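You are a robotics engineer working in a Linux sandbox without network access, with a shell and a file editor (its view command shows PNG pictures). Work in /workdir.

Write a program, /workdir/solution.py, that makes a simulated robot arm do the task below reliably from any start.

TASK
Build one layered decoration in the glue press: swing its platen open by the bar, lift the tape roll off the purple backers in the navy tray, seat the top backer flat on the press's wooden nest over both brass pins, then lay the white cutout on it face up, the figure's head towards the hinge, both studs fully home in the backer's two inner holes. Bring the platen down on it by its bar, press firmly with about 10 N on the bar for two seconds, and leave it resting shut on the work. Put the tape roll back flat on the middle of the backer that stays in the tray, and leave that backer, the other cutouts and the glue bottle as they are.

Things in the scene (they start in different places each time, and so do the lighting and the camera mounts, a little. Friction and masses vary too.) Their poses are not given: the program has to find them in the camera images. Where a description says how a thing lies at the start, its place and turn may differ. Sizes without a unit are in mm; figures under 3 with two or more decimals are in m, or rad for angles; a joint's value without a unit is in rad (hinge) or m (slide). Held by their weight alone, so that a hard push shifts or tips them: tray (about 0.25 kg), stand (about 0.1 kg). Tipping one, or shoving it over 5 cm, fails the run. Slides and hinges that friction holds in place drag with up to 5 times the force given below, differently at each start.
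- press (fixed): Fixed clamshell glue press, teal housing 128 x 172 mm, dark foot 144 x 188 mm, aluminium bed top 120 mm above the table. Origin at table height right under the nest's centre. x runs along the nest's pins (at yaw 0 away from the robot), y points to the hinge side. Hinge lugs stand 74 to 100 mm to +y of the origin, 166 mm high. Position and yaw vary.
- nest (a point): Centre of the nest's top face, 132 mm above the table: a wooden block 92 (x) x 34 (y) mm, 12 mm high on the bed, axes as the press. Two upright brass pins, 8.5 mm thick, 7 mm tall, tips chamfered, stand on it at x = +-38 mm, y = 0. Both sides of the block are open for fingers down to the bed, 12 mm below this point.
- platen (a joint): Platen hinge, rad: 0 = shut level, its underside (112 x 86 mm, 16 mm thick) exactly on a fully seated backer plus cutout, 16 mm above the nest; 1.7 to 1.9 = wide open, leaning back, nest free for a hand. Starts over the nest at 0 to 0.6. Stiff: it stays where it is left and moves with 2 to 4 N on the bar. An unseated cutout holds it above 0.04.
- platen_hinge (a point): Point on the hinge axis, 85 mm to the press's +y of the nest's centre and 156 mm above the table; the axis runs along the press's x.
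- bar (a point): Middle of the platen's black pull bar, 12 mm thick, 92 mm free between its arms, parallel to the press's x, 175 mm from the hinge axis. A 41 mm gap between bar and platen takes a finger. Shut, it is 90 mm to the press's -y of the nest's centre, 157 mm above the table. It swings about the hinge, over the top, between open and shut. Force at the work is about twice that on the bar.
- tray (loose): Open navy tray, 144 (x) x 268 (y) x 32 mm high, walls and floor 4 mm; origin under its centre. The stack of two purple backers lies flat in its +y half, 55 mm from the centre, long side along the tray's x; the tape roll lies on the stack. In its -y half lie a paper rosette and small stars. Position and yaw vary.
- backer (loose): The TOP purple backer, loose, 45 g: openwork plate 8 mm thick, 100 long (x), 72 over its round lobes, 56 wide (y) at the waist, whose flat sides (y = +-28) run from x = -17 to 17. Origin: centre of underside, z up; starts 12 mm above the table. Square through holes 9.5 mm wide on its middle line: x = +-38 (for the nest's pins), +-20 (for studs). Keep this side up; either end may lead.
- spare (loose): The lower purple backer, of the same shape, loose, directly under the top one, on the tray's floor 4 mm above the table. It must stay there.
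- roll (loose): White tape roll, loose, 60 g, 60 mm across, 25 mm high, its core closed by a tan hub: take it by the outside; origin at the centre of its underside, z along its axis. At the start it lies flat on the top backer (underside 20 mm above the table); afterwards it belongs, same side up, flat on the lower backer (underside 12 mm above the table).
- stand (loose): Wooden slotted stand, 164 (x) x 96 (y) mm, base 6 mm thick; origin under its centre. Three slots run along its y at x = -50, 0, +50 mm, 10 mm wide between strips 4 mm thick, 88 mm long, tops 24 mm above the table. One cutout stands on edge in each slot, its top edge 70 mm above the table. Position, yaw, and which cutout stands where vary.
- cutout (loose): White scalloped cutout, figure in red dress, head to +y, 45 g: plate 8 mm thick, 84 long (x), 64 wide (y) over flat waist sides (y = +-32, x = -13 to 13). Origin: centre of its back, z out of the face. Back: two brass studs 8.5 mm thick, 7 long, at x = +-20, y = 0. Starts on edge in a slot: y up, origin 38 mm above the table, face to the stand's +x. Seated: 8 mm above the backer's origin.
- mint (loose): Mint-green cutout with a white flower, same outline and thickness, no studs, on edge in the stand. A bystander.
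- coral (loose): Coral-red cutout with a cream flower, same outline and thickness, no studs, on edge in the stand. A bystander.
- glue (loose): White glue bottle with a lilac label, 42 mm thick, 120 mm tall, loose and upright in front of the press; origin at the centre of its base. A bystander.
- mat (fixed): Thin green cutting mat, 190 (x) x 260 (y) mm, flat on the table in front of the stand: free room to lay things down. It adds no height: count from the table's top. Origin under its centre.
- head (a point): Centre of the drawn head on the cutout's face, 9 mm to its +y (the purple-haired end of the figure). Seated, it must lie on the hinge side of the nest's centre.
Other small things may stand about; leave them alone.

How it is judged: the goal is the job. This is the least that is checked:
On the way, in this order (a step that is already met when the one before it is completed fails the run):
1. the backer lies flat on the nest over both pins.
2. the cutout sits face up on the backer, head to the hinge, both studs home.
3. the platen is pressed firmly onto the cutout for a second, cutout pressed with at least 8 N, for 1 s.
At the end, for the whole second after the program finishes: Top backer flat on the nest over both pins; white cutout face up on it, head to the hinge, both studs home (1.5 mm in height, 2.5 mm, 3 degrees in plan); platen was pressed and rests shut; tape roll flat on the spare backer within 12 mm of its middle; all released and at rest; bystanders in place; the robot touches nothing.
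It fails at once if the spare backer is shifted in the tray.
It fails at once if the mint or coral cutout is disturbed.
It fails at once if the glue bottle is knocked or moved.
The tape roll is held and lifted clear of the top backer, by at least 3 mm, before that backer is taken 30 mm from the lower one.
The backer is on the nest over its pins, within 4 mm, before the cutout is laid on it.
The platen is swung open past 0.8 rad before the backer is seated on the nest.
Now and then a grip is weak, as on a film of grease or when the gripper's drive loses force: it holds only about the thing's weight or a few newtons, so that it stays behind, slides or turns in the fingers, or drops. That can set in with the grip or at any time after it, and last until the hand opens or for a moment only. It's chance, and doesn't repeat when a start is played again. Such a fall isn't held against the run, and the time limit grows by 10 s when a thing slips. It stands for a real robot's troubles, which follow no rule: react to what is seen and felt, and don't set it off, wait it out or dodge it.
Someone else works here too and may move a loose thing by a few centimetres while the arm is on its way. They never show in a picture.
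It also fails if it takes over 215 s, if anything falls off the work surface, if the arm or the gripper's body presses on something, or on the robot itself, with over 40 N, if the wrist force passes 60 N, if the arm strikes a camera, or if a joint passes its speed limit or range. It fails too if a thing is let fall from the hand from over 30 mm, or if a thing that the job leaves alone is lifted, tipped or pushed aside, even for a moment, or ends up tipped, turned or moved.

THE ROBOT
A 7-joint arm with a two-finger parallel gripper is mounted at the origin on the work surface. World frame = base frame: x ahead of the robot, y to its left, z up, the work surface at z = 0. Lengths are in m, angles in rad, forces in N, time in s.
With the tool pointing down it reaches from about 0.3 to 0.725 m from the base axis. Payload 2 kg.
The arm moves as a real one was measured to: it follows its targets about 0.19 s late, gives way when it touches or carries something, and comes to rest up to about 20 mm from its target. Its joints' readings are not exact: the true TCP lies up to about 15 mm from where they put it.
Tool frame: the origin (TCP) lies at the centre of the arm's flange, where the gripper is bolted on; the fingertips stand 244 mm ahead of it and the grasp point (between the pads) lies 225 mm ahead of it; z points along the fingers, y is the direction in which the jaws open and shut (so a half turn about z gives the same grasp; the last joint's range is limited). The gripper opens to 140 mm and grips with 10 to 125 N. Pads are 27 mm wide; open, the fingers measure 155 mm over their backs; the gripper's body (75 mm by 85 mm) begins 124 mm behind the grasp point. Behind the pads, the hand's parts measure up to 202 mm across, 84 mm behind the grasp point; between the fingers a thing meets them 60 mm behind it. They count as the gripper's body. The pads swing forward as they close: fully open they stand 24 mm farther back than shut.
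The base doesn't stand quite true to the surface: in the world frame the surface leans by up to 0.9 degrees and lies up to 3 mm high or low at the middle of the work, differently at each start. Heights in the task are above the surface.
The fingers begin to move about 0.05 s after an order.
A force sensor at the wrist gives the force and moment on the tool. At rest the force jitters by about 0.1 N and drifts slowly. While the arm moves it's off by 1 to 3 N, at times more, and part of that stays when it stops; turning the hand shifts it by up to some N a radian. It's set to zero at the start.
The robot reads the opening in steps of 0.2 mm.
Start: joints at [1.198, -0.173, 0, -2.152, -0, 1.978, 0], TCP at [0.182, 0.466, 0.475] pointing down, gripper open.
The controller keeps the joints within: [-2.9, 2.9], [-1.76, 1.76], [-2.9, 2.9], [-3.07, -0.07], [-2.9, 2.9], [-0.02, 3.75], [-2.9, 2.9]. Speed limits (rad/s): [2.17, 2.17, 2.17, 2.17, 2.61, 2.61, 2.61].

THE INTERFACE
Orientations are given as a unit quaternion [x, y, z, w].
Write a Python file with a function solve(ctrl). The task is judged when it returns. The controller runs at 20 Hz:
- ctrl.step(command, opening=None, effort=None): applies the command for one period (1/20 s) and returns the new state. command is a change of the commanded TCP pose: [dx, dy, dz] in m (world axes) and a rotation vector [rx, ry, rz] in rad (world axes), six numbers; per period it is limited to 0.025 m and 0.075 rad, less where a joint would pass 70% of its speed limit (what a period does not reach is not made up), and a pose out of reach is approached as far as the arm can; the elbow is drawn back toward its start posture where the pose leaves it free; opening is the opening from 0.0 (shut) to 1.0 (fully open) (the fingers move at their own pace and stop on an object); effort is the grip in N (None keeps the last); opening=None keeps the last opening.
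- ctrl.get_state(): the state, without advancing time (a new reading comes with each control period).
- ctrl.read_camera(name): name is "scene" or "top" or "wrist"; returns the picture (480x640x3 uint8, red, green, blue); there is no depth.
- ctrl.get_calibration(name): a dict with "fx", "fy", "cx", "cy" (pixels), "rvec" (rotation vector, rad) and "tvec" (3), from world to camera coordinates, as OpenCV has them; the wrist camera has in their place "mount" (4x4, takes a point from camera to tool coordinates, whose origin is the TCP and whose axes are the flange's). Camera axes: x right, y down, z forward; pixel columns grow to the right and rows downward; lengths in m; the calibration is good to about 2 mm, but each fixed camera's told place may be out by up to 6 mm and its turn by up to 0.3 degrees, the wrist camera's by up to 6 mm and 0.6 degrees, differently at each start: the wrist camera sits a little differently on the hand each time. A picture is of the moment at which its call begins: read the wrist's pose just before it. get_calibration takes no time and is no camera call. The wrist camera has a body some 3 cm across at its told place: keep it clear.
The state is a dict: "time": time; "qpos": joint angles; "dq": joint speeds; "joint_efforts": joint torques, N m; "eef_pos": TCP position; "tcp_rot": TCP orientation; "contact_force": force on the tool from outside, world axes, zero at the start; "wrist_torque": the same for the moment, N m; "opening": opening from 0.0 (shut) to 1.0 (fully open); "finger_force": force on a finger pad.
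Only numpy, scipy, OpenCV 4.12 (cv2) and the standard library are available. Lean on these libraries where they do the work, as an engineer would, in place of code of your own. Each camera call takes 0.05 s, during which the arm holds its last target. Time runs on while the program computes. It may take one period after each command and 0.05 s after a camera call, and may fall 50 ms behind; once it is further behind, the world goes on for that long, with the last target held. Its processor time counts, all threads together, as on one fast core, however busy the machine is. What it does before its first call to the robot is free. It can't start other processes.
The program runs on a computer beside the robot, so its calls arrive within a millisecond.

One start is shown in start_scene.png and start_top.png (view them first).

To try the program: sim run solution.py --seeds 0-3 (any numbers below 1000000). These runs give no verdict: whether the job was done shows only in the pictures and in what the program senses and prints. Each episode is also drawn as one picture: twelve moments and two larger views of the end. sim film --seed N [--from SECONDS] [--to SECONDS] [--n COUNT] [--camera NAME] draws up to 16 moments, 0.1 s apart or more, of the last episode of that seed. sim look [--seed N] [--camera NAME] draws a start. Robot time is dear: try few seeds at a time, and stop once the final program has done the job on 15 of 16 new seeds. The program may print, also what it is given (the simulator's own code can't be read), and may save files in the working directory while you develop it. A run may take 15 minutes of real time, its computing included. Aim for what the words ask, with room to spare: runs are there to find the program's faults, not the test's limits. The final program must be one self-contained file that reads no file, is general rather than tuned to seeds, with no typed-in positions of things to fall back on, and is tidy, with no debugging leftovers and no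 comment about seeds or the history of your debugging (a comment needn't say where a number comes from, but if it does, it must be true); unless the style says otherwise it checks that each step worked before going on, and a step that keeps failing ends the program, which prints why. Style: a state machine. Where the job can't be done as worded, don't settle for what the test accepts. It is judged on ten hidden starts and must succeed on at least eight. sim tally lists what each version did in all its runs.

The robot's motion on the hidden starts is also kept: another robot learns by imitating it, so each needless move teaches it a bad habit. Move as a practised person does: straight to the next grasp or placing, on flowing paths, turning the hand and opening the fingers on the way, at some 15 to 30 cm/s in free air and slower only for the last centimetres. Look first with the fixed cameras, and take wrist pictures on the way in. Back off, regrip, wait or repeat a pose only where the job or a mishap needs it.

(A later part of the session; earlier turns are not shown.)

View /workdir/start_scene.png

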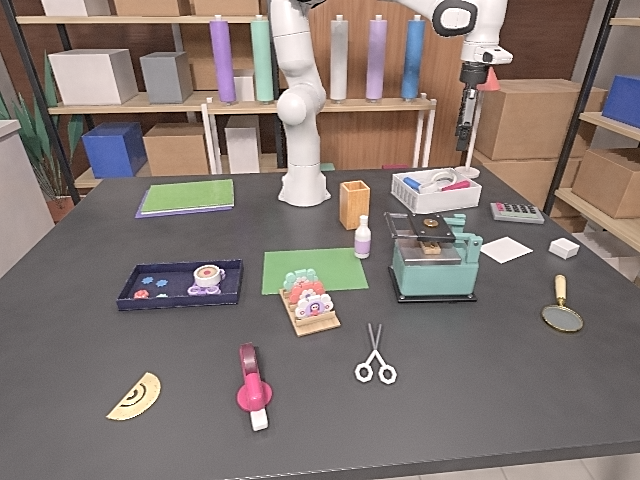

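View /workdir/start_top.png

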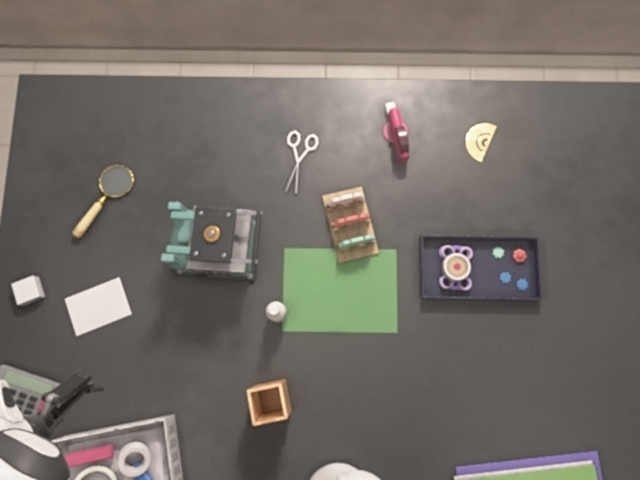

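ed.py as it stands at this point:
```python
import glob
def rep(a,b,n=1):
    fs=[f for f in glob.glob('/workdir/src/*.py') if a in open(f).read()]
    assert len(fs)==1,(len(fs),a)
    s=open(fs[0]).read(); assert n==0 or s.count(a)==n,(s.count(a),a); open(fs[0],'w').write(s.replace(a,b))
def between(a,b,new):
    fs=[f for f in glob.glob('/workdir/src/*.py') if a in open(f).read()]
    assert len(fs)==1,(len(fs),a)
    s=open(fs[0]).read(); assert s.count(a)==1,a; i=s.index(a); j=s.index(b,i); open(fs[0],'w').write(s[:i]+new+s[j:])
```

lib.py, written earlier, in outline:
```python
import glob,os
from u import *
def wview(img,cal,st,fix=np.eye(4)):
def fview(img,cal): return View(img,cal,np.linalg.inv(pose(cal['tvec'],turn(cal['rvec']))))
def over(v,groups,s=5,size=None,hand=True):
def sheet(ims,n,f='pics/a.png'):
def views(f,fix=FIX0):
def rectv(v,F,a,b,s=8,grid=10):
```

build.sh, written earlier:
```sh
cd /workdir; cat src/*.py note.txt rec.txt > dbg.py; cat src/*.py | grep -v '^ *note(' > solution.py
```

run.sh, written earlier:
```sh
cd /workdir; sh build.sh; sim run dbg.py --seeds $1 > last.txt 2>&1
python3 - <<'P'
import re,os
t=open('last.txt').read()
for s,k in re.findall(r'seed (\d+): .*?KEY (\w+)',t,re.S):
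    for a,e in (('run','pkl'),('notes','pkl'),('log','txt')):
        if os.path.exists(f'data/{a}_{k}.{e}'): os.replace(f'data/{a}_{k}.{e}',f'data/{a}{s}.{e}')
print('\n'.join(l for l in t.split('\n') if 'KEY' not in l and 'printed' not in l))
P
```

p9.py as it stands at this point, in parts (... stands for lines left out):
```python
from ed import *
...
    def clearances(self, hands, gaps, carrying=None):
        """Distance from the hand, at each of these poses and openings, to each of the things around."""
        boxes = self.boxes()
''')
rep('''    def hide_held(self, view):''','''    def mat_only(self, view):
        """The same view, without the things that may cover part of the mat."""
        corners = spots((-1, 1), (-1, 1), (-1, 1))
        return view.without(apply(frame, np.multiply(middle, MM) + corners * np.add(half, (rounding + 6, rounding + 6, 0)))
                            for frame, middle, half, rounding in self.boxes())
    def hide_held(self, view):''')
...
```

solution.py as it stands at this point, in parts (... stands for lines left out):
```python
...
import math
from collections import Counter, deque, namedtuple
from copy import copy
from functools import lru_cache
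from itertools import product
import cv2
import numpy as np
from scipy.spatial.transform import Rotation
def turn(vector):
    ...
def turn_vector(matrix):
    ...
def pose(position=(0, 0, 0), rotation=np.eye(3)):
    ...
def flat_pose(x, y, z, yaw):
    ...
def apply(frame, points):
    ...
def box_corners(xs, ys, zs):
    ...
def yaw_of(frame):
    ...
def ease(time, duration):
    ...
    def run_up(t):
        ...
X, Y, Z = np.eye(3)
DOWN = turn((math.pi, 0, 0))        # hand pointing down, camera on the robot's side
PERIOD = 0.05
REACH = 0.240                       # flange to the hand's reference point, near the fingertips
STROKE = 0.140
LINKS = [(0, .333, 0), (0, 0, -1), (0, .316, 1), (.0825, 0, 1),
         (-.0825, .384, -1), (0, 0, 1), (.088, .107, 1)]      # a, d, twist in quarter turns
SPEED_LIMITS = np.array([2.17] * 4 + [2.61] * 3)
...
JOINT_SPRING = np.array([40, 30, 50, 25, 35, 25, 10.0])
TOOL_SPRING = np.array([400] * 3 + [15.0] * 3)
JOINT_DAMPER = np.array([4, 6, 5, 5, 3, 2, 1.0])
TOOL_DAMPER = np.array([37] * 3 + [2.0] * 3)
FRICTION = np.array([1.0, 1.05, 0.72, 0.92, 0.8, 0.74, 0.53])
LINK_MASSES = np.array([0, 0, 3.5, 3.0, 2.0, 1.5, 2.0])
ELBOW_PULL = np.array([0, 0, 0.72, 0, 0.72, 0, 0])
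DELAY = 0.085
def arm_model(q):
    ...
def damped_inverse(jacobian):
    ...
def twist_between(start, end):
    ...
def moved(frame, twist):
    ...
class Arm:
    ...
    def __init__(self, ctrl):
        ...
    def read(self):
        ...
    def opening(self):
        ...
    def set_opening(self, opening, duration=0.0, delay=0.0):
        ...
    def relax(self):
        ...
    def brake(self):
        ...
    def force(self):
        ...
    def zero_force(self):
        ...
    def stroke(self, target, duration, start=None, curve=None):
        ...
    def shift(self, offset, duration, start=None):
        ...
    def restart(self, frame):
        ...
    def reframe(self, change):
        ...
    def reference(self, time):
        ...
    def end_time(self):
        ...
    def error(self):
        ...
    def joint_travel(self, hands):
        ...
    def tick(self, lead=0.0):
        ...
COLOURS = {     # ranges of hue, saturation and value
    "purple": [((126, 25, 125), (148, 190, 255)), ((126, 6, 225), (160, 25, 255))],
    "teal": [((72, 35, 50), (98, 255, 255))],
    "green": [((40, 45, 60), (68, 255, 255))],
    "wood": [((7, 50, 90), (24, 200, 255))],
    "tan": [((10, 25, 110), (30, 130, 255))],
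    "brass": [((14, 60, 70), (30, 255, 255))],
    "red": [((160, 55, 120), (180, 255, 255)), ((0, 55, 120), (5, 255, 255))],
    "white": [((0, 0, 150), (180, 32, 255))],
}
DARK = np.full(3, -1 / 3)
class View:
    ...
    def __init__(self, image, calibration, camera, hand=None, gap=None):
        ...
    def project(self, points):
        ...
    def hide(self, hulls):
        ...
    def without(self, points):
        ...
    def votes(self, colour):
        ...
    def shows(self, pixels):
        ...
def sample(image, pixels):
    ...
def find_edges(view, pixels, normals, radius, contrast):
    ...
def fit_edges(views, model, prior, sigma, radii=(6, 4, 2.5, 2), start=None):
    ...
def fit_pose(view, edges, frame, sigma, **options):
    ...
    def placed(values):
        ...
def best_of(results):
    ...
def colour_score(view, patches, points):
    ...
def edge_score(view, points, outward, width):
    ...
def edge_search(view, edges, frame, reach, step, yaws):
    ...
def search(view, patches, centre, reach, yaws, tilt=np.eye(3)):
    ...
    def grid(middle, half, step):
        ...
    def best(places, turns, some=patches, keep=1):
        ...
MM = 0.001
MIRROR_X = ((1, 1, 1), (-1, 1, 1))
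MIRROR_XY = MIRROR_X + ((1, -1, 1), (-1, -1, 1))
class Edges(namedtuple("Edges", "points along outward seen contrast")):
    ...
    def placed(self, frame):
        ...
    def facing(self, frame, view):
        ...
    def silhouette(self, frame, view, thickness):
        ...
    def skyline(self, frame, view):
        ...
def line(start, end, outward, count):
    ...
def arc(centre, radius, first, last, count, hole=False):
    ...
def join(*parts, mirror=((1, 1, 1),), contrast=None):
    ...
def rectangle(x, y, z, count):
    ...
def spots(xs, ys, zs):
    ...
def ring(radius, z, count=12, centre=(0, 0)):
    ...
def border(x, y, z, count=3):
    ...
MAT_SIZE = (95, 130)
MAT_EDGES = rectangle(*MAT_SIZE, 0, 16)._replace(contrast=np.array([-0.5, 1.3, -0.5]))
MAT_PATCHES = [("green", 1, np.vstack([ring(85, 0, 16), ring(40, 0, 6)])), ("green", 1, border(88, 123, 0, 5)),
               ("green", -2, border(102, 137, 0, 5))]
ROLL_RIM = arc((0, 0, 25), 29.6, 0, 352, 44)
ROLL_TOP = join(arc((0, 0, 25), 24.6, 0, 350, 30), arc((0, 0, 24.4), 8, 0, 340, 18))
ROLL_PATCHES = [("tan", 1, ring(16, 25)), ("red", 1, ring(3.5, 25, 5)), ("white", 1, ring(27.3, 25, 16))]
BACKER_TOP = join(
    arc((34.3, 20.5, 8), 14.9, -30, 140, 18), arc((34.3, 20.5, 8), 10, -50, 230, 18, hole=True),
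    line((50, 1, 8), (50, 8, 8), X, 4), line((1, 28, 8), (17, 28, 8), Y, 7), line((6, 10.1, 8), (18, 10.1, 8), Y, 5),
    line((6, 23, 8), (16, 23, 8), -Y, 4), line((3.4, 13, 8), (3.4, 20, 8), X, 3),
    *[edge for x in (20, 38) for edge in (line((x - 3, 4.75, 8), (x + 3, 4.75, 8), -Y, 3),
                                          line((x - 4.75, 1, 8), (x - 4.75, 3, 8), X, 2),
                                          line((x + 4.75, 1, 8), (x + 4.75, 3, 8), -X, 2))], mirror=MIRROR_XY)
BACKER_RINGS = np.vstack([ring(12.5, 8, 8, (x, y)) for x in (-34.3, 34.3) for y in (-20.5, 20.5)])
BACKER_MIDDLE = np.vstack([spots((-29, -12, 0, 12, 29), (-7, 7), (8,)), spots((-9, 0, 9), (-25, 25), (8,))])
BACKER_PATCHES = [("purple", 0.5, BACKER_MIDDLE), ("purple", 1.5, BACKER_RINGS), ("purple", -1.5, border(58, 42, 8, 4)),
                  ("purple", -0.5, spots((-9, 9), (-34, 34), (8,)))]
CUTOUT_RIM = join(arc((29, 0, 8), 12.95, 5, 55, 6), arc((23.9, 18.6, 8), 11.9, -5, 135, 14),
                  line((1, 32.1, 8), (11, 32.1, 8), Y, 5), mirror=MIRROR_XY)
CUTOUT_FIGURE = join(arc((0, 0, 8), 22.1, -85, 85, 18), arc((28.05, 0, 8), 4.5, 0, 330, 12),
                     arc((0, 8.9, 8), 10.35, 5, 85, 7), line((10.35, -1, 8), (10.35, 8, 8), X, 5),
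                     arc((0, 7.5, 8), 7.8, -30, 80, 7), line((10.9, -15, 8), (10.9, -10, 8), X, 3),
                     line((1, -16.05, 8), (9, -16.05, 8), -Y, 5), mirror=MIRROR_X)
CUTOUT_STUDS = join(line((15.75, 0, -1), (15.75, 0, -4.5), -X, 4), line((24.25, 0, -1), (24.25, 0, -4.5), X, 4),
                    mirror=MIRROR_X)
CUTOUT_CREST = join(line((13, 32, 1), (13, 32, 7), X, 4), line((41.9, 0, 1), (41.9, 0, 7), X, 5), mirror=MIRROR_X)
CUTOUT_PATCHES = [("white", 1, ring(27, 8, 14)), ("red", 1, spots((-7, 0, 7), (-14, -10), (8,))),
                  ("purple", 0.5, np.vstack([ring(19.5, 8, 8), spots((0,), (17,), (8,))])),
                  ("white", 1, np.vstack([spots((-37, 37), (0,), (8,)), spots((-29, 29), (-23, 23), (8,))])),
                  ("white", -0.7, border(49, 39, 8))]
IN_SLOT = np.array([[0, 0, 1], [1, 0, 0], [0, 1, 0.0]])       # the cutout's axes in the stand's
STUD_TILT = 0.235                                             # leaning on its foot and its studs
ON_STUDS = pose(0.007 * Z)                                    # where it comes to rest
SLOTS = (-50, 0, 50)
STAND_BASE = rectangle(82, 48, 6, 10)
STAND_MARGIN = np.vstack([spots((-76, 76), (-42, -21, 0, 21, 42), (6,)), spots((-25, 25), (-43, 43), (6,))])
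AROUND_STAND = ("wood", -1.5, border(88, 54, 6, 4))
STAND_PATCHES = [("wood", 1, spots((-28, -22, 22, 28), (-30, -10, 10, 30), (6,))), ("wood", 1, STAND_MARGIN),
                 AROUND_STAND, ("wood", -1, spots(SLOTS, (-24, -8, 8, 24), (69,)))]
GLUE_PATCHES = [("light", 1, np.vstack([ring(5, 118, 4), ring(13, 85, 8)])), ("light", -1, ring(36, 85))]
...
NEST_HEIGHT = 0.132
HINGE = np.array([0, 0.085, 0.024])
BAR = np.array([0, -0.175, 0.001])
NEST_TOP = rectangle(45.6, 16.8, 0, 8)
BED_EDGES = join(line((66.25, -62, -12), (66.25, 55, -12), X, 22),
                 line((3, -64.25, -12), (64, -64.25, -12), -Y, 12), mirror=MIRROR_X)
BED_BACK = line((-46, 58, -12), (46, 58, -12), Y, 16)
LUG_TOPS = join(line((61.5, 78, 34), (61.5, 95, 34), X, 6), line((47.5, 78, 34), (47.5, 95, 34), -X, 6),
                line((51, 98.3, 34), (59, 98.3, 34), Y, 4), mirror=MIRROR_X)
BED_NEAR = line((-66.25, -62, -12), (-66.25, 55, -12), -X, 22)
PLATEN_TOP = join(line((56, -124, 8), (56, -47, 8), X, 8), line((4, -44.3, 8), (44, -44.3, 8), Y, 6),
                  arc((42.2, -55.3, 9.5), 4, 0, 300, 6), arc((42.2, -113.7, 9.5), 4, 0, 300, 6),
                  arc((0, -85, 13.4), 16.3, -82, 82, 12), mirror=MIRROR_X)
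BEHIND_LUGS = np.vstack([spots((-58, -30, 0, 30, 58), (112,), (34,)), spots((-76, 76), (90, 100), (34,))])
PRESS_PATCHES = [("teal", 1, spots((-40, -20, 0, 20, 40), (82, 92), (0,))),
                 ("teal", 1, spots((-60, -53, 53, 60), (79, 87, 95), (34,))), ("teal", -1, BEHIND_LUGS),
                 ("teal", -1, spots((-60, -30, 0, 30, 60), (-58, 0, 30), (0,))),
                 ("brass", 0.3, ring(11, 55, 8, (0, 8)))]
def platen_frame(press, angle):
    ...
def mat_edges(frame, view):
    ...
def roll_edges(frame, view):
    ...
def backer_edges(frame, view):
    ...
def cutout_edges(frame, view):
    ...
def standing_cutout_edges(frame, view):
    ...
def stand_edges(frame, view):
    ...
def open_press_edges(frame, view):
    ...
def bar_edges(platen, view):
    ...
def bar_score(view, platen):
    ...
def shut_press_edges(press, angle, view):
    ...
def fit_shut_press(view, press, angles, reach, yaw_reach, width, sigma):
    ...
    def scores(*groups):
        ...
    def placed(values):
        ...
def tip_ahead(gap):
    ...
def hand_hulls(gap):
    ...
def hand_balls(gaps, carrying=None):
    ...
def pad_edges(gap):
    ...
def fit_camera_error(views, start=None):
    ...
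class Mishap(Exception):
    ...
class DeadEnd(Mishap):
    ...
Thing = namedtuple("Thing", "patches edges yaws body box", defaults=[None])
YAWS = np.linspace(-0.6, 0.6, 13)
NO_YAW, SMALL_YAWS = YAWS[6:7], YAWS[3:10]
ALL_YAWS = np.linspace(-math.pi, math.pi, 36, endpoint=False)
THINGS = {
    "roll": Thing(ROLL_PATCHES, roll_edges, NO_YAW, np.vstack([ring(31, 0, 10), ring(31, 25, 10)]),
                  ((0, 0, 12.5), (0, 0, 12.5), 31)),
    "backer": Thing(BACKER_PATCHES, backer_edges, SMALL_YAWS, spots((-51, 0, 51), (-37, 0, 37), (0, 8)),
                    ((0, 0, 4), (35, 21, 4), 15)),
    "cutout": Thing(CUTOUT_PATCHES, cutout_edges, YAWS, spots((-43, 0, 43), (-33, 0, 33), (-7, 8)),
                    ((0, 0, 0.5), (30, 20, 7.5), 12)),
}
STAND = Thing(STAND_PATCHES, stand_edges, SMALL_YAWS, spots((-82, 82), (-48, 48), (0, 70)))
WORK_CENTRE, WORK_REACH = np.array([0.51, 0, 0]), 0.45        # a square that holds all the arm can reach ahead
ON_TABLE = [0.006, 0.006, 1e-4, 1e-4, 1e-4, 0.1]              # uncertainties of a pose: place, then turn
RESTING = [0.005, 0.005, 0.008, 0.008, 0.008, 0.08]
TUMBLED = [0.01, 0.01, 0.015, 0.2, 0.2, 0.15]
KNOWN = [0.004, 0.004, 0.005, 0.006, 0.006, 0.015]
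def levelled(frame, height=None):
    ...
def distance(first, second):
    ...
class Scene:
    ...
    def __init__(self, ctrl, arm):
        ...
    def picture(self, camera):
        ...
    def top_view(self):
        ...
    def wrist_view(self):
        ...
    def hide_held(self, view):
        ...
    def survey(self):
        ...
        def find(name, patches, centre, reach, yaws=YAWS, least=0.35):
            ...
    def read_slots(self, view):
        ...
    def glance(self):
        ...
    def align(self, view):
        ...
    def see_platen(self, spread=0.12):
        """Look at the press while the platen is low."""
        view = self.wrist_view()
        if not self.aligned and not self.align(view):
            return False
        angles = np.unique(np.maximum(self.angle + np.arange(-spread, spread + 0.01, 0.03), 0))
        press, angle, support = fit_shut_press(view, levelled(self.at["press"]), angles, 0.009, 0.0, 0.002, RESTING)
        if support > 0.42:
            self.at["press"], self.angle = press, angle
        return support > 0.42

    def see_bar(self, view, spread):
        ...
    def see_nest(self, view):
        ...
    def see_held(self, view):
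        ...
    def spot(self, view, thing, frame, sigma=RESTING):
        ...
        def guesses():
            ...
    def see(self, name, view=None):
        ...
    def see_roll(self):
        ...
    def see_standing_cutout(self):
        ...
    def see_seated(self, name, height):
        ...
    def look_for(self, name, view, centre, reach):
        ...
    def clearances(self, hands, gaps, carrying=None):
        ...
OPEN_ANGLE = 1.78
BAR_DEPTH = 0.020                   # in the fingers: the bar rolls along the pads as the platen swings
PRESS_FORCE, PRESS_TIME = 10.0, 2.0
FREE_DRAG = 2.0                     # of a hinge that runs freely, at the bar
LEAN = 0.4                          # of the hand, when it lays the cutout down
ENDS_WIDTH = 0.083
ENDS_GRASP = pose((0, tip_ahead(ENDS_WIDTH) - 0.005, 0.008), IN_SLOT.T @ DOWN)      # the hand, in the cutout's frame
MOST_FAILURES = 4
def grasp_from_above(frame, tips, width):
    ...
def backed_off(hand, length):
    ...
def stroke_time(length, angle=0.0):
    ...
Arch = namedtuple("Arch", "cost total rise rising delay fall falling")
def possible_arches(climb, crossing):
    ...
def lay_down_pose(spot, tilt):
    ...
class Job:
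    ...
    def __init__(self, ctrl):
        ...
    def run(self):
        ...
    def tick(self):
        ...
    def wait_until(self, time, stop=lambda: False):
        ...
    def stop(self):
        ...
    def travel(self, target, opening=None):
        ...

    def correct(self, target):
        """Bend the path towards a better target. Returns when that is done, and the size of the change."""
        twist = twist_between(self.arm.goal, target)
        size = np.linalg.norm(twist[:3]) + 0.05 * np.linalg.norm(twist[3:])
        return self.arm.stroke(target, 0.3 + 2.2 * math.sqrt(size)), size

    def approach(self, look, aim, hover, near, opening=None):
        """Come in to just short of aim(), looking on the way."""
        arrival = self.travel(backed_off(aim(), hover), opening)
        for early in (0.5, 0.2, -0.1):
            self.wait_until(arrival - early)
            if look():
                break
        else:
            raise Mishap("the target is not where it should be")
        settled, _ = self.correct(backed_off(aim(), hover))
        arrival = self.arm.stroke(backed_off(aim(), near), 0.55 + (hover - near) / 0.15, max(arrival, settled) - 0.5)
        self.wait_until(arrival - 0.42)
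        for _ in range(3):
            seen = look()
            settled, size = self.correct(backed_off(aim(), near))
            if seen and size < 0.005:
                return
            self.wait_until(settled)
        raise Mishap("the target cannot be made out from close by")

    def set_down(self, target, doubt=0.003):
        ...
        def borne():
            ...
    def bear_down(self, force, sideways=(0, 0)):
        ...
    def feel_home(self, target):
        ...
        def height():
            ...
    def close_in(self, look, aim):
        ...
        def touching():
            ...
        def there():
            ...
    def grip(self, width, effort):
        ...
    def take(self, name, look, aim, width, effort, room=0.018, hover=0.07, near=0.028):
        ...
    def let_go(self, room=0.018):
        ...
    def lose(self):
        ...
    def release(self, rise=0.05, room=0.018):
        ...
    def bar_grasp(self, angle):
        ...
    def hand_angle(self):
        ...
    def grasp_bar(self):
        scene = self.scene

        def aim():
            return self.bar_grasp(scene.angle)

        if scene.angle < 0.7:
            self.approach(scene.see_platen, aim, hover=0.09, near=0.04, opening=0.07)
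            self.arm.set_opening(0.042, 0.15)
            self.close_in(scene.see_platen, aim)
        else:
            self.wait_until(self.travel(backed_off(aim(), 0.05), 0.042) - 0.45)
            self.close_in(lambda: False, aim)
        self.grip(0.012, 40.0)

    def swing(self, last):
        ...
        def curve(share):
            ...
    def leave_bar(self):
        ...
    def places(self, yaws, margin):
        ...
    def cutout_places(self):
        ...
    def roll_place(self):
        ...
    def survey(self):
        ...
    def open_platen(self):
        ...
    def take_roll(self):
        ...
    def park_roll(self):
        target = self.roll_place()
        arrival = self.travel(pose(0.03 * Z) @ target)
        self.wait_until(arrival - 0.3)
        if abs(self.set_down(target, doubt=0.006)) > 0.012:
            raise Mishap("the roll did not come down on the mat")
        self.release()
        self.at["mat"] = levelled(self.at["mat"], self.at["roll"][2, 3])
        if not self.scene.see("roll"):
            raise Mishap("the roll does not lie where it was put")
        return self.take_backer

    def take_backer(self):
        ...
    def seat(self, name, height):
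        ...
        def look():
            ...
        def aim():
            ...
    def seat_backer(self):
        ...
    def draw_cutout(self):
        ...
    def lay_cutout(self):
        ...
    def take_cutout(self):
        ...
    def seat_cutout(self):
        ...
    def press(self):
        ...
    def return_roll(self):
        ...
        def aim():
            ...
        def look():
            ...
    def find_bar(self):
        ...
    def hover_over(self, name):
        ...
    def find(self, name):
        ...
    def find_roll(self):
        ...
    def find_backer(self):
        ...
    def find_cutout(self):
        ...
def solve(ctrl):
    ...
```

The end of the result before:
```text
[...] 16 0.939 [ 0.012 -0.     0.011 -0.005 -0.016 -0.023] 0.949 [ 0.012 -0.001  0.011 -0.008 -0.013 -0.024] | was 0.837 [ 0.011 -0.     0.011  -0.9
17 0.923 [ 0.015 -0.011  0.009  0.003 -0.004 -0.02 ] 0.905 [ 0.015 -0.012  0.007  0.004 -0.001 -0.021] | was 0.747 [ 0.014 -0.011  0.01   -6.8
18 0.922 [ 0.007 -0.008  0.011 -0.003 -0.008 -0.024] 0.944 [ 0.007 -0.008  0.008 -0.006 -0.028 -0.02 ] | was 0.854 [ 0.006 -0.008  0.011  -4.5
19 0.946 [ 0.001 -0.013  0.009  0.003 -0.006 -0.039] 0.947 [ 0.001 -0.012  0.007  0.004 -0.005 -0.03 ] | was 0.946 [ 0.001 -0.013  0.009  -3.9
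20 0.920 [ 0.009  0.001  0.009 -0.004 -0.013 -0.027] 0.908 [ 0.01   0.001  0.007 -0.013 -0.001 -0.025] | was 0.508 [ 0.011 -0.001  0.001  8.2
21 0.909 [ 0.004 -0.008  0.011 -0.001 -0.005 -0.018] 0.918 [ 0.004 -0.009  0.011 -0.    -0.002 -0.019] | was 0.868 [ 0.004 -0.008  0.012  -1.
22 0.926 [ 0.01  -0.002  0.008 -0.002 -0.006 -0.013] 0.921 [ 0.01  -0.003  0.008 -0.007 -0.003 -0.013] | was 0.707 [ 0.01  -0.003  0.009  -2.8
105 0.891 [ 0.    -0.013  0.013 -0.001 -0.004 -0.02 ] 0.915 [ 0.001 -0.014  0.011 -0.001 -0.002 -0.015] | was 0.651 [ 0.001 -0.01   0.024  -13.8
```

```bash
cd /workdir && cat > p10.py <<'E'
from ed import *
rep('''        return view.without(apply(frame, np.multiply(middle, MM) + corners * np.add(half, (rounding + 6, rounding + 6, 0)))
                            for frame, middle, half, rounding in self.boxes())''','''        return view.without(apply(frame, np.multiply(middle, MM) + corners * (half + (rounding + 6) * (X + Y)))
                            for frame, middle, half, rounding in self.boxes())''')
rep('''        target = self.roll_place()
''','''        self.at["mat"] = levelled(self.at["mat"], self.at["spare"][2, 3] - 0.004)       # the table, seen from close by
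        target = self.roll_place()
''')
rep('''        if abs(self.set_down(target, doubt=0.006)) > 0.012:''','''        if self.set_down(target, doubt=0.005) > 0.012:''')
E
python3 p10.py; sh run.sh 105,100,108,109; awk 'length>120' solution.py; for s in 105 100 108 109; do echo == $s; grep -E "align|platen |grip|down|entered|home|seated|final|pressed|place|laid" data/log$s.txt | cut -c1-130; done
```

```text
seed 105: ran (58.63 s, 0.33 s of it while the program computed)
  peaks (forces smoothed over 0.04 s; joint_speed as a share of its limit): {'wrist_N': 17.36, 'joint_speed': 0.5}
    Done in 57.1 s.
seed 100: ran (60.77 s, 0.37 s of it while the program computed)
  peaks (forces smoothed over 0.04 s; joint_speed as a share of its limit): {'wrist_N': 16.62, 'joint_speed': 0.52}
    Done in 59.2 s.
seed 108: ran (58.01 s, 0.36 s of it while the program computed)
  peaks (forces smoothed over 0.04 s; joint_speed as a share of its limit): {'wrist_N': 14.18, 'joint_speed': 0.48}
    Done in 56.5 s.
seed 109: ran (62.5 s, 0.35 s of it while the program computed)
  peaks (forces smoothed over 0.04 s; joint_speed as a share of its limit): {'wrist_N': 14.78, 'joint_speed': 0.49}
    'seat backer' failed at 19.3 s: it slipped from the fingers.
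    Done in 61.0 s.
seed 100 drawn, picture: /workdir/pics/film_65_100.png
seed 105 drawn, picture: /workdir/pics/film_65_105.png
seed 108 drawn, picture: /workdir/pics/film_65_108.png
seed 109 drawn, picture: /workdir/pics/film_65_109.png
4 run

== 105
  1.79 align 0.891 [ 0.    -0.013  0.014 -0.001 -0.003 -0.019]
  1.79 platen 0.776 [500.9 356.5 131.1 | -0.000 0.001 0.003] 0.321
  2.49 platen 0.866 [500.0 357.9 123.4 | -0.001 0.009 -0.001] 0.336
  3.09 platen 0.742 [499.4 358.2 124.8 | 0.000 0.009 0.001] 0.336
  3.79 platen 0.635 [499.0 358.7 125.3 | 0.000 0.007 -0.002] 0.335
  4.69 grip 10.000 40.638 [-0.  -0.2 -0.2] [-0.6  0.3  0.8  1.3  1.1 -2.9]
 12.84 grip 59.100 15.416 [-0.1  0.   1.1] [-0.6 -0.3  0.4 -2.   2.  -2.8]
 12.84 roll place [378.3 -100.2 4.4 | -3.140 -0.002 -0.029] 0.027
 15.15 down [ 0.4 -0.1 -0.7 -0.1 -0.8 -0.4] [ 0.6 -0.5  3.5]
 18.20 grip 54.700 18.815 [ 0.  -0.3  0.9] [-0.4  1.1 -0.3  0.9  2.   0.6]
 23.10 down [ 0.7  0.3  0.3  1.2 -2.2  0. ] [-0.8 -0.8  3.6]
 23.25 home [ 0.7  0.4  0.2  1.3 -2.2 -0.3] [-1.3 -1.1  6.5]
 23.90 seated 0.822 [0.9 0.1 1.5 | -0.015 -0.005 -0.005] 0.001
 27.30 grip 82.800 10.706 [-0.1  0.2  0.3] [-1.4  0.1 -0.   0.   2.3  0.8]
 27.30 lay place [398.1 9.4 -3.9 | 0.000 0.000 0.000] 0.027
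 30.57 down [ 0.5 -0.1 -1.  -0.8 -2.  -0.3] [-0.7  0.3  3. ]
 31.57 laid [-3.4 -0.9  2.  -4.1  8.8 -6.7] [-0.2  0.3  1.2]
 35.87 grip 62.900 18.171 [0.1 0.1 0.4] [-0.7 -0.   0.2  0.1  1.6  0.1]
 39.57 down [-0.1  0.1 -0.8  0.7 -1.4 -4. ] [-0.7 -0.4  4.1]
 39.82 home [-0.   0.2 -0.9  0.7 -1.4 -4.2] [-0.6 -0.6  6.6]
 40.47 seated 0.771 [0.3 0.0 -0.2 | -0.002 -0.015 -0.011] 0.001
 42.87 grip 10.300 40.731 [-1.1 -3.3  2.3] [-0.5  0.9  1.7  0.1 -0.6  2.3]
 48.37 pressed 0.019 [-1.6 -0.8 17.9] [  0.      0.    -15.265]
 49.37 platen 0.724 [498.3 358.7 131.2 | 0.000 0.012 0.006] 0.000
 53.12 grip 59.100 15.409 [0.2 0.1 0.3] [-0.8  0.2  0.3  0.6  1.8 -0.3]
 55.82 down [ 0.8 -0.6 -0.9 -1.  -2.7 -0. ] [-0.6  0.3  2.9]
 57.17 final [0.3 -1.3 10.8 | 0.001 -0.001 -0.002]
== 100
  1.88 align 0.891 [ 0.01   0.003  0.011 -0.006 -0.002 -0.033]
  1.88 platen 0.541 [507.4 290.5 128.0 | -0.000 0.001 -0.216] 0.364
  2.53 platen 0.839 [508.1 293.1 124.7 | -0.000 0.005 -0.214] 0.335
  3.18 platen 0.640 [508.6 297.3 120.4 | -0.000 0.005 -0.215] 0.315
  3.83 platen 0.659 [508.2 296.6 119.6 | -0.000 0.006 -0.218] 0.335
  4.53 platen 0.602 [508.4 298.8 119.9 | -0.000 0.005 -0.208] 0.304
  5.53 grip 10.700 40.099 [-1.6 -0.8  2.2] [ 0.3  2.5  0.9  4.5 -1.  -0.4]
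 14.08 grip 59.100 15.439 [-0.2  0.2  1.2] [-0.7 -0.2  0.3 -0.6  1.8  0.3]
 14.08 roll place [518.4 -118.9 2.2 | -3.141 -0.002 -0.631] 0.035
 16.33 down [ 0.9 -0.2 -0.2 -0.2 -3.  -2.4] [-0.3  0.3  4. ]
 20.18 grip 54.700 18.933 [-0.3 -0.   1.5] [-0.4  0.5 -0.4  0.1  2.5  3.1]
 24.73 down [ 0.3  0.3  2.2  0.5 -1.   0.1] [-0.4  0.1  3.3]
 25.18 home [ 0.1  0.3  1.5 -0.3 -1.1  0.2] [-0.8  0.2  7.1]
 25.83 seated 0.896 [0.7 0.2 2.1 | 0.006 -0.020 0.002] 0.001
 29.53 grip 82.800 10.717 [0.  0.5 0.6] [-1.1  0.1 -0.5  1.3  2.6  1.2]
 29.53 lay place [409.7 -53.6 -5.6 | 0.000 0.000 0.000] 0.034
 32.85 down [ 0.8 -0.4 -0.5 -2.1 -4.1 -0.1] [-0.3  0.9  2.8]
 33.85 laid [-4.3  0.9  6.1 -2.5  9.4 -5. ] [0.7 1.  1. ]
 38.20 grip 62.900 18.231 [-0.2  0.1  1. ] [-0.7  0.3  0.2  0.4  1.6 -0.6]
 41.90 down [ 0.3  0.1 -0.9  0.8 -2.1 -0.1] [-0.3 -0.6  3.6]
 42.15 home [ 0.6  0.3 -1.   1.4 -2.6 -0.3] [-1.1 -0.7  6.6]
 42.80 seated 0.868 [1.1 0.3 -0.1 | -0.002 -0.017 -0.002] 0.001
 45.15 grip 10.000 40.737 [-2.3 -3.4  2.5] [-0.4  0.7  1.3 -0.8 -0.3  2. ]
 50.50 pressed 0.009 [-2.2 -1.1 17.5] [  0.      0.    -11.854]
 51.50 platen 0.773 [506.8 293.6 131.2 | 0.000 -0.000 -0.207] 0.000
 54.95 grip 59.100 15.646 [-0.7  0.   4. ] [-0.8 -0.5  0.2 -1.6  2.4 -2.3]
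 57.95 down [ 0.7  0.3  0.7  1.4 -2.6 -1.4] [-0.4  0.2  3.5]
 59.30 final [0.5 0.1 10.4 | 0.000 -0.001 0.000]
== 108
  2.14 align 0.951 [ 0.009 -0.002  0.011 -0.002 -0.031 -0.02 ]
  2.14 platen 0.815 [577.8 274.9 130.0 | -0.000 0.001 -0.061] 0.084
  2.89 platen 0.675 [577.7 275.1 131.1 | -0.000 0.005 -0.069] 0.060
  3.59 platen 0.607 [577.1 276.1 131.6 | -0.000 0.000 -0.066] 0.060
  4.74 grip 10.000 40.523 [ 0.2 -0.2  0. ] [-0.3 -0.6 -0.1 -1.   1.   2.7]
 13.29 grip 59.100 15.462 [-0.   0.   1.3] [-0.8 -0.2  0.3 -1.8  2.9 -2.1]
 13.29 roll place [490.6 -113.0 2.0 | -3.140 -0.003 0.094] 0.043
 15.34 down [ 0.7 -0.8  0.7 -0.8 -2.2 -1.2] [-0.6 -0.2  2.6]
 18.74 grip 54.700 18.968 [-0.4 -0.2  1. ] [-0.4  0.8 -0.1  2.1  1.3 -0.3]
 23.04 down [-0.3  0.2  0.5  0.4 -0.3 -0.4] [-1.1  0.1  3.7]
 23.29 home [-0.3  0.2  0.3  0.9  0.1 -0.7] [-1.6 -0.4  7. ]
 23.94 seated 0.835 [0.1 -0.2 0.4 | 0.002 0.001 -0.004] 0.000
 27.29 grip 82.800 10.657 [-0.2 -0.1  2.7] [-0.2 -0.4  0.   1.2  1.  -1.5]
 27.29 lay place [389.8 -25.7 -4.9 | 0.000 0.000 0.000] 0.032
 31.02 down [ 2.1  0.6  0.8 -3.1 -2.8  0.5] [-1.5  0.5  2.8]
 32.02 laid [-2.6  0.1  5.2 -5.4  9.2 -6.7] [-0.6  0.   1.6]
 36.42 grip 62.900 18.165 [ 0.1 -0.2  0.3] [-0.7  0.1  0.3  0.3  1.4 -0.3]
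 39.77 down [-0.   0.1  0.2 -0.2 -0.2 -1.2] [-1.3 -0.6  5.3]
 39.82 home [ 0.3  0.2  0.3  0.4 -1.2 -1.3] [-1.6 -0.6  7.1]
 40.47 seated 0.747 [0.6 0.0 -0.0 | 0.007 -0.014 -0.004] -0.000
 42.92 grip 10.300 40.684 [-2.  -1.3  1.5] [-0.4  0.8  1.3 -1.  -0.4  2.9]
 48.22 pressed 0.036 [-1.9 -1.2 14.8] [  0.      0.    -12.778]
 49.22 platen 0.662 [577.2 275.5 130.9 | 0.000 0.003 -0.070] 0.000
 52.67 grip 59.100 15.605 [-0.9  0.2  3.4] [-0.7 -0.   0.3 -1.   2.3 -1.6]
 55.17 down [ 0.7 -0.6 -1.1 -1.6 -2.   0.4] [-0.6  0.2  3.3]
 56.52 final [-0.2 -1.7 10.8 | 0.001 -0.001 -0.003]
== 109
  2.24 align 0.957 [ 0.01   0.006  0.011 -0.018 -0.021 -0.023]
  2.24 platen 0.767 [573.6 230.1 133.0 | -0.000 0.000 -0.079] 0.082
  2.94 platen 0.686 [574.8 231.7 130.3 | -0.000 0.004 -0.079] 0.068
  3.54 platen 0.737 [574.2 232.4 130.6 | -0.000 0.004 -0.077] 0.066
  4.24 platen 0.761 [574.0 232.8 130.9 | -0.000 0.005 -0.075] 0.070
  5.14 grip 10.000 40.889 [-1.5 -0.5  1.6] [0.2 0.2 0.5 0.7 0.4 0.1]
 13.49 grip 59.100 15.437 [ 0.1 -0.  -0.3] [-0.6 -0.3  0.9 -2.8  1.8 -4.6]
 13.49 roll place [488.2 -119.8 6.1 | -3.139 -0.002 0.001] 0.036
 15.59 down [ 0.5 -0.   0.  -0.4 -1.9 -0.3] [-0.2 -0.5  2.9]
 18.74 grip 54.700 18.561 [-0.5 -0.1  1.4] [-0.2  1.8 -0.4  3.6  0.8 -1.5]
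 22.25 grip 54.700 18.527 [ 0.4 -0.2  1.4] [-0.4  1.2 -0.4  1.2  1.9  0.9]
 26.45 down [ 0.   0.1 -1.4  0.3 -0.  -0. ] [-0.8 -0.5  2.9]
 26.70 home [ 0.4  0.3 -1.6  0.8 -0.8  0.6] [-1.2 -0.8  7.2]
 27.35 seated 0.805 [0.7 -0.0 -1.3 | -0.010 -0.015 -0.002] 0.000
 30.95 grip 82.800 10.648 [0.  0.4 0.8] [-0.7  0.6  0.1  1.3  1.8  2.6]
 30.95 lay place [387.5 -32.6 -0.9 | 0.000 0.000 0.000] 0.029
 34.92 down [ 1.9  0.  -1.1 -2.3 -2.9 -0.1] [-0.1  0.1  3.2]
 35.92 laid [-2.6  1.   5.7 -3.6  8.7 -4. ] [0.5 0.8 1.9]
 40.23 grip 62.700 18.158 [0.1 0.  0.4] [-0.8  0.   0.1  0.3  1.5 -0.2]
 43.77 down [-0.2 -0.1 -1.2  0.7 -0.3 -0.1] [-1.  -0.4  3. ]
 44.23 home [-0.1  0.  -1.2 -0.1 -1.3  0.5] [-0.1  0.3  6.9]
 44.88 seated 0.800 [0.0 -0.0 -1.4 | 0.008 -0.005 0.001] -0.000
 47.33 grip 10.000 40.409 [-1.1 -0.8  1.1] [-0.5  1.7  2.3  0.6 -1.3  3.1]
 52.83 pressed 0.013 [-2.2 -0.8 14.8] [  0.      0.    -12.216]
 53.83 platen 0.758 [574.5 232.2 132.5 | -0.000 0.002 -0.079] 0.000
 57.12 grip 58.800 15.626 [-0.5  0.2  3.5] [-0.7 -0.   0.2 -1.   2.3 -1.6]
 59.67 down [ 1.  -0.1 -0.2  1.1 -3.3  0.8] [-0.5  0.   2.6]
 61.02 final [0.4 -0.9 12.0 | 0.001 -0.002 0.000]
```

```bash
cd /workdir && cat > t11.py <<'E'
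from lib import *
import re
def P(line):
    m=re.search(r'\[(\S+) (\S+) (\S+) \| (\S+) (\S+) (\S+)\]',line);x=list(map(float,m.groups()));return pose(np.array(x[:3])/1000,Rotation.from_euler('xyz',x[3:]).as_matrix())
for s in list(range(14,23))+[100,105,108,109]:
    L=[l for l in open(f'data/log{s}.txt') if l.split()[1]=='platen' and float(l.split()[0])<7]
    V=runviews(s);N=[l for l in open(f'data/log{s}.txt') if l.split()[1]=='nest'];o=[]
    for sig,fixed in ((RESTING,0),([.005,.005,.0015,.004,.004,.03],1)):
        press=P(L[0]);angle=float(L[0].split()[-1]);B=[];press[2,3]=.132
        for l in L:
            v=V[min(V,key=lambda x:abs(x-float(l.split()[0])+.06))]
            angles=np.unique(np.maximum(angle+np.arange(-.12,.13,.03),0))
            press,angle,su=fit_shut_press(v,levelled(press,.132 if fixed else None),angles,.009,0,.002,sig);B.append(apply(platen_frame(press,angle),BAR)*1000);z=press[2,3]
        o.append(' '.join('(%.0f %.0f)'%tuple(d[1:]) for d in np.diff(B,axis=0))+' end %.1f %.1f z%.0f s%.2f'%(*B[-1][1:],z*1000,su))
    print(s,'%-55s | %-55s'%tuple(o),N and '%.0f'%(P(N[-1])[2,3]*1000))
E
python3 t11.py
```

```text
14 (1 4) (1 -1) end 209.8 237.9 z128 s0.74                 | (1 5) (1 -0) end 209.0 242.4 z130 s0.72                 132
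15 (4 -6) (1 -4) (1 2) end 215.2 239.7 z122 s0.69          | (-0 1) (4 4) (0 2) end 213.4 255.8 z131 s0.57           128
16 (1 -2) (1 -0) end 161.7 248.3 z127 s0.67                | (0 2) (1 -1) end 160.9 254.2 z130 s0.69                 129
17 (1 -8) (0 0) (0 2) end 225.9 208.5 z130 s0.84           | (1 -6) (1 -1) (1 1) end 225.8 208.8 z130 s0.82          134
18 (2 -6) (1 -0) (0 0) end 201.7 165.9 z132 s0.78          | (2 -6) (1 -0) (0 0) end 201.7 166.2 z132 s0.79          130
19 (2 -5) (1 2) end 239.8 240.3 z132 s0.78                 | (2 -4) (1 1) end 239.8 240.5 z132 s0.78                 133
20 (1 -3) (1 1) end 162.8 184.6 z129 s0.79                 | (1 -1) (1 0) end 162.7 184.7 z130 s0.80                 134
21 (-0 -1) (1 -0) end 232.8 155.1 z130 s0.73               | (0 -1) (1 -1) end 233.0 155.0 z130 s0.59                127
22 (-0 0) (2 -3) end 184.5 219.9 z127 s0.67                | (-0 2) (1 -2) end 183.7 224.4 z130 s0.61                129
100 (1 -12) (3 -8) (0 3) (0 -5) end 218.8 197.0 z120 s0.60  | (-0 -4) (1 -2) (1 -2) (0 -1) end 215.8 210.1 z128 s0.83 130
105 (2 -4) (0 1) (0 1) end 278.9 208.2 z126 s0.64           | (1 3) (0 0) (1 -1) end 277.0 212.4 z130 s0.68           129
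108 (0 -3) (1 1) end 186.7 167.0 z131 s0.61                 | (0 -3) (1 -0) end 186.8 166.4 z131 s0.65                130
109 (2 -6) (0 0) (0 1) end 143.6 169.2 z132 s0.76           | (2 -6) (0 0) (0 1) end 143.6 169.3 z132 s0.76           134
```

```bash
cd /workdir && cat >> t11.py <<'E'
ims=[]
for s in (15,100,16):
    L=[l for l in open(f'data/log{s}.txt') if l.split()[1]=='platen' and float(l.split()[0])<7];V=runviews(s)
    for sig,fixed in ((RESTING,0),([.005,.005,.0015,.004,.004,.03],1)):
        press=P(L[0]);angle=float(L[0].split()[-1]);press[2,3]=.132
        for l in L:
            v=V[min(V,key=lambda x:abs(x-float(l.split()[0])+.06))]
            angles=np.unique(np.maximum(angle+np.arange(-.12,.13,.03),0))
            press,angle,su=fit_shut_press(v,levelled(press,.132 if fixed else None),angles,.009,0,.002,sig)
        ims.append(over(v,shut_press_edges(press,angle,v),s=1.8,size=(520,340)))
sheet(ims,2)
E
python3 t11.py >/dev/null; grep -E "opened|  bar| bar " data/log{14,15,16,17,100,105}.txt
```

View /workdir/pics/a.png

```text
data/log14.txt:  6.69 opened 1.773
data/log14.txt:  7.69 bar 0.981 1.805
data/log15.txt:  7.18 opened 1.763
data/log15.txt:  8.18 bar 0.826 1.787
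data/log16.txt:  6.46 opened 1.768
data/log16.txt:  7.46 bar 0.924 1.792
data/log17.txt:  7.68 opened 1.759
data/log17.txt:  8.68 bar 0.934 1.791
data/log100.txt:  7.98 opened 1.755
data/log100.txt:  8.98 bar 0.935 1.795
data/log105.txt:  7.09 opened 1.781
data/log105.txt:  8.09 bar 1.031 1.837
```

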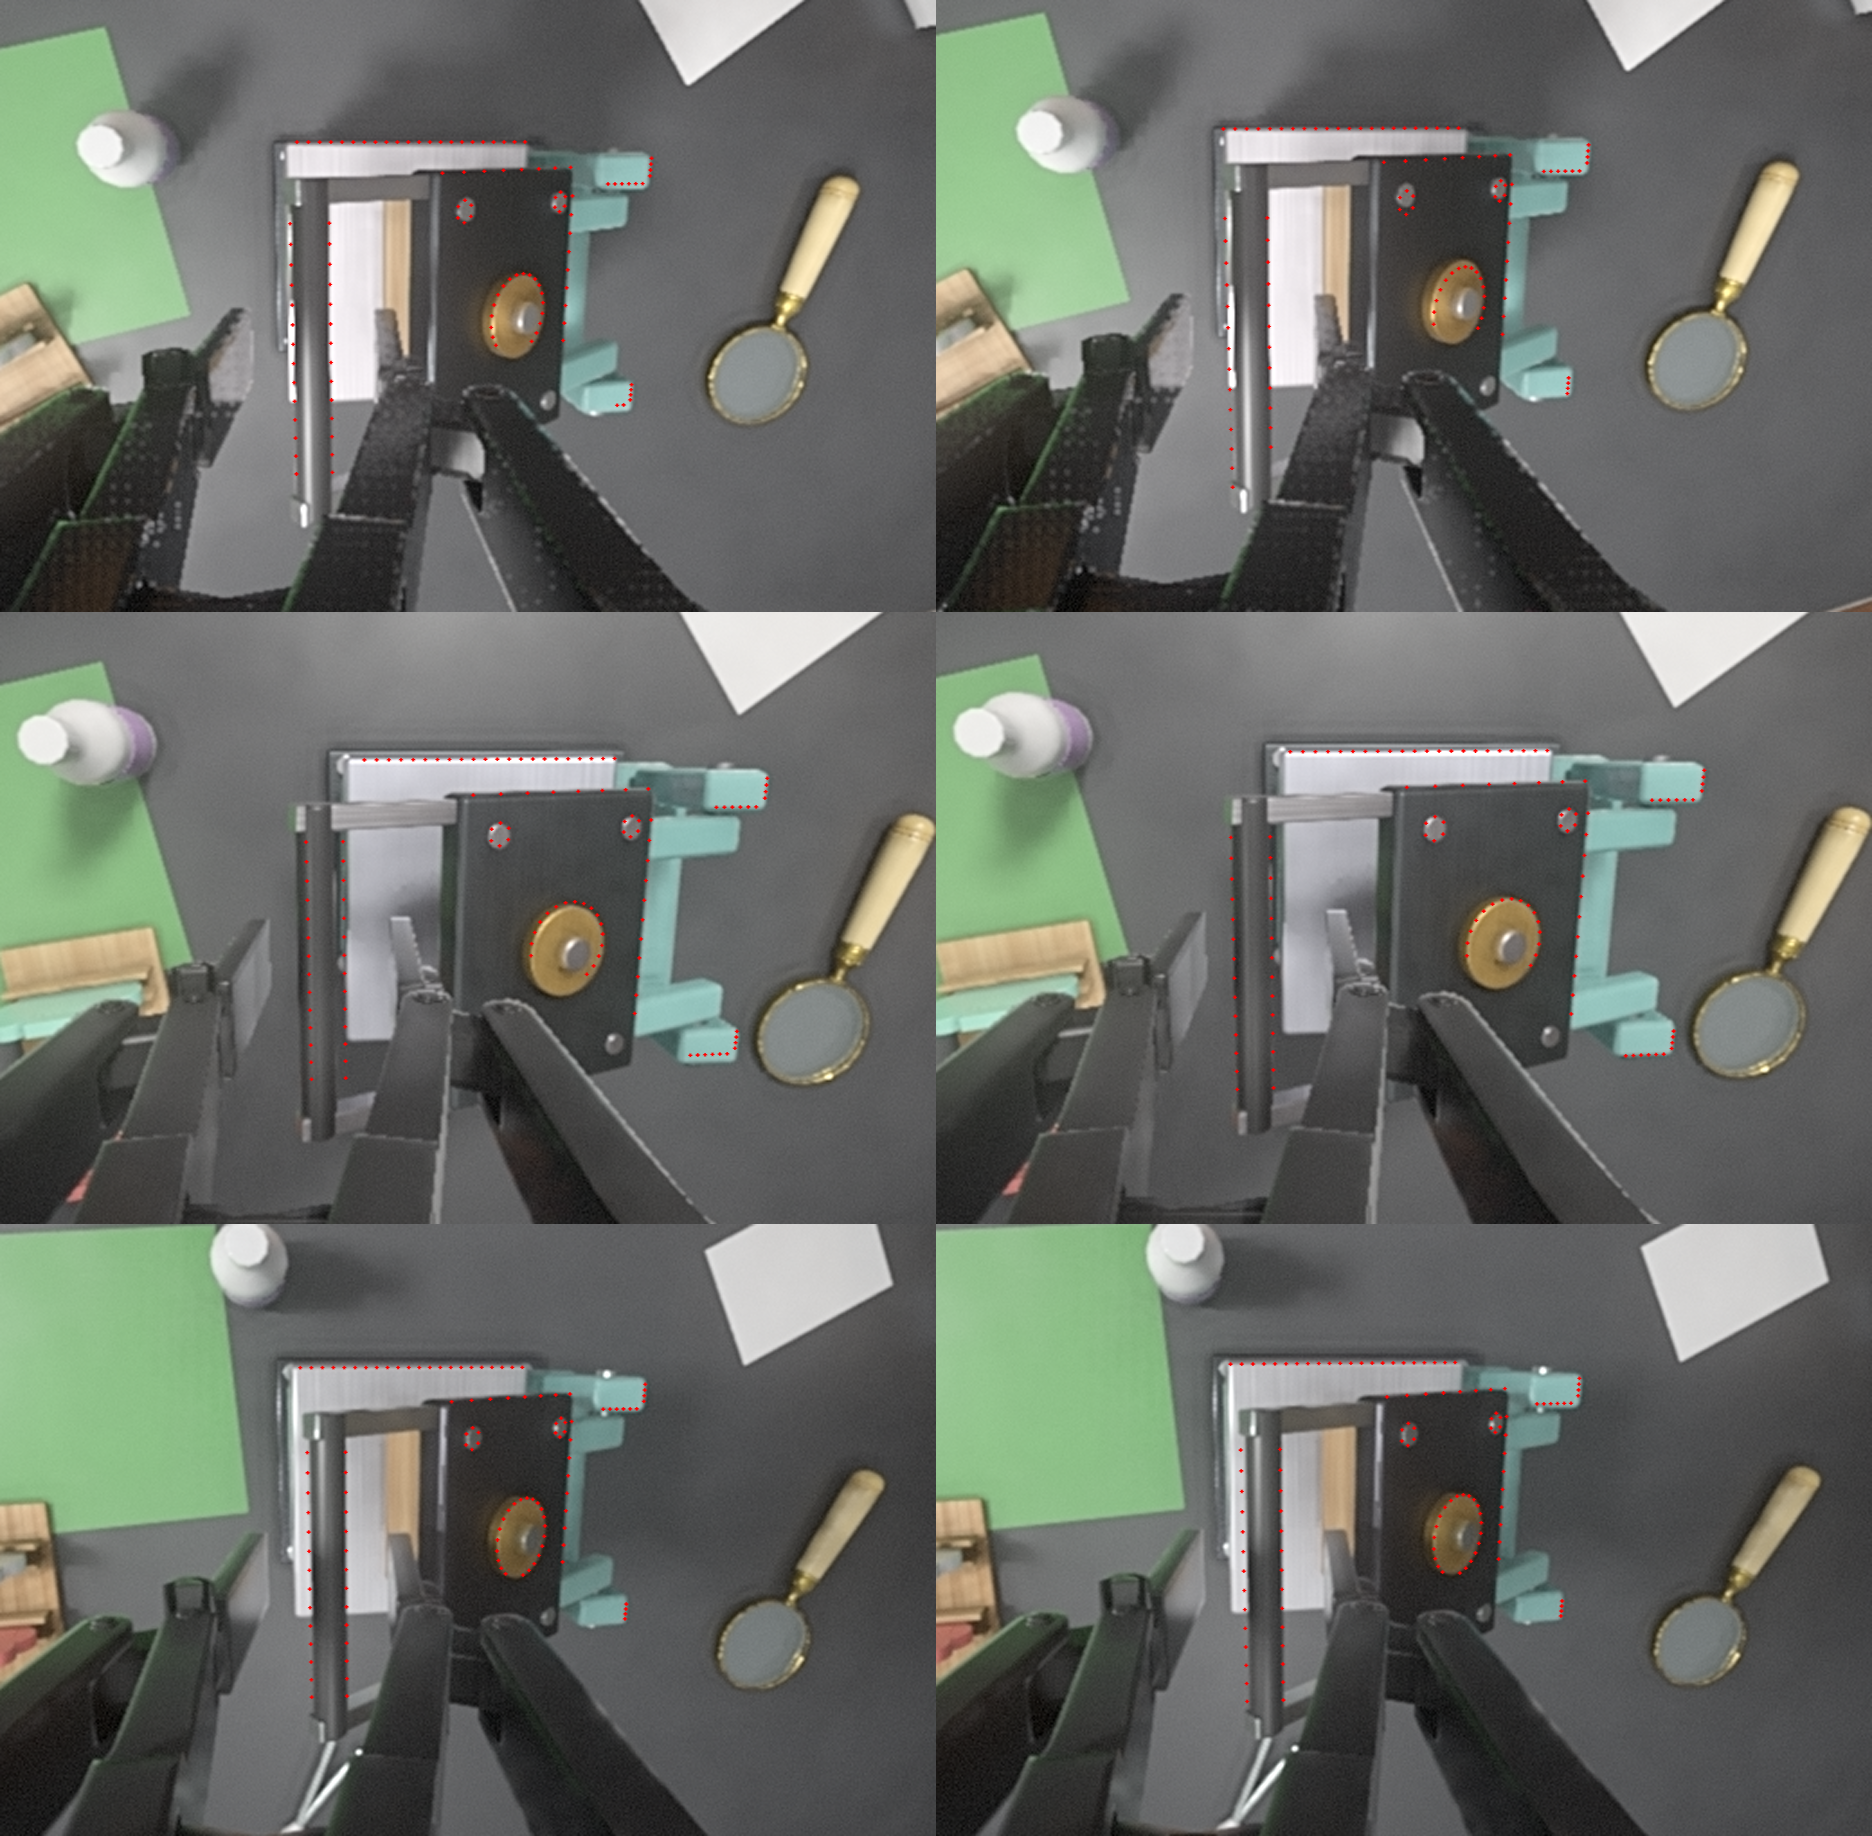

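```bash
cd /workdir && sed -i 's/\[.005,.005,.0015,.004,.004,.03\]/[.005,.005,.003,.006,.006,.03]/' t11.py && python3 t11.py | cut -c1-140
cat > p11.py <<'E'
from ed import *
rep('''        press, angle, support = fit_shut_press(view, levelled(self.at["press"]), angles, 0.009, 0.0, 0.002, RESTING)''','''        press, angle, support = fit_shut_press(view, levelled(self.at["press"], NEST_HEIGHT), angles, 0.009, 0.0, 0.002,
                                               [0.005, 0.005, 0.003, 0.006, 0.006, 0.03])''')
rep('''    def approach(self, look, aim, hover, near, opening=None):
        """Come in to just short of aim(), looking on the way."""''','''    def approach(self, look, aim, hover, near, opening=None, slack=0.005):
        """Come in to just short of aim(), looking on the way until two looks agree within slack."""''')
rep("if seen and size < 0.005:","if seen and size < slack:")
rep("hover=0.09, near=0.04, opening=0.07)","hover=0.09, near=0.04, opening=0.07, slack=0.009)")
E
python3 p11.py; sh build.sh; awk 'length>120' solution.py
```

```text
14 (1 4) (1 -1) end 209.8 237.9 z128 s0.74                 | (1 4) (1 0) end 209.3 240.4 z129 s0.74                  132
15 (4 -6) (1 -4) (1 2) end 215.2 239.7 z122 s0.69          | (4 -1) (1 -0) (1 0) end 214.3 247.6 z127 s0.66          128
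16 (1 -2) (1 -0) end 161.7 248.3 z127 s0.67                | (0 1) (1 -1) end 161.3 251.1 z129 s0.70                 129
17 (1 -8) (0 0) (0 2) end 225.9 208.5 z130 s0.84           | (1 -8) (0 0) (1 1) end 225.8 208.6 z130 s0.85           134
18 (2 -6) (1 -0) (0 0) end 201.7 165.9 z132 s0.78          | (2 -6) (1 0) (0 0) end 201.7 166.0 z132 s0.80           130
19 (2 -5) (1 2) end 239.8 240.3 z132 s0.78                 | (2 -7) (1 2) end 239.8 240.4 z132 s0.79                 133
20 (1 -3) (1 1) end 162.8 184.6 z129 s0.79                 | (1 -3) (1 1) end 162.7 184.7 z129 s0.79                 134
21 (-0 -1) (1 -0) end 232.8 155.1 z130 s0.73               | (0 -1) (-3 7) end 229.1 162.9 z133 s0.46                127
22 (-0 0) (2 -3) end 184.5 219.9 z127 s0.67                | (-0 2) (1 -4) end 184.3 221.1 z128 s0.68                129
100 (1 -12) (3 -8) (0 3) (0 -5) end 218.8 197.0 z120 s0.60  | (1 -8) (0 1) (1 -1) (0 -1) end 216.0 209.1 z127 s0.83   130
105 (2 -4) (0 1) (0 1) end 278.9 208.2 z126 s0.64           | (2 -2) (-0 1) (-1 2) end 277.2 211.3 z129 s0.68         129
108 (0 -3) (1 1) end 186.7 167.0 z131 s0.61                 | (0 -3) (1 0) end 186.8 166.6 z131 s0.62                 130
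109 (2 -6) (0 0) (0 1) end 143.6 169.2 z132 s0.76           | (2 -7) (0 0) (0 1) end 143.6 169.3 z132 s0.75           134
```

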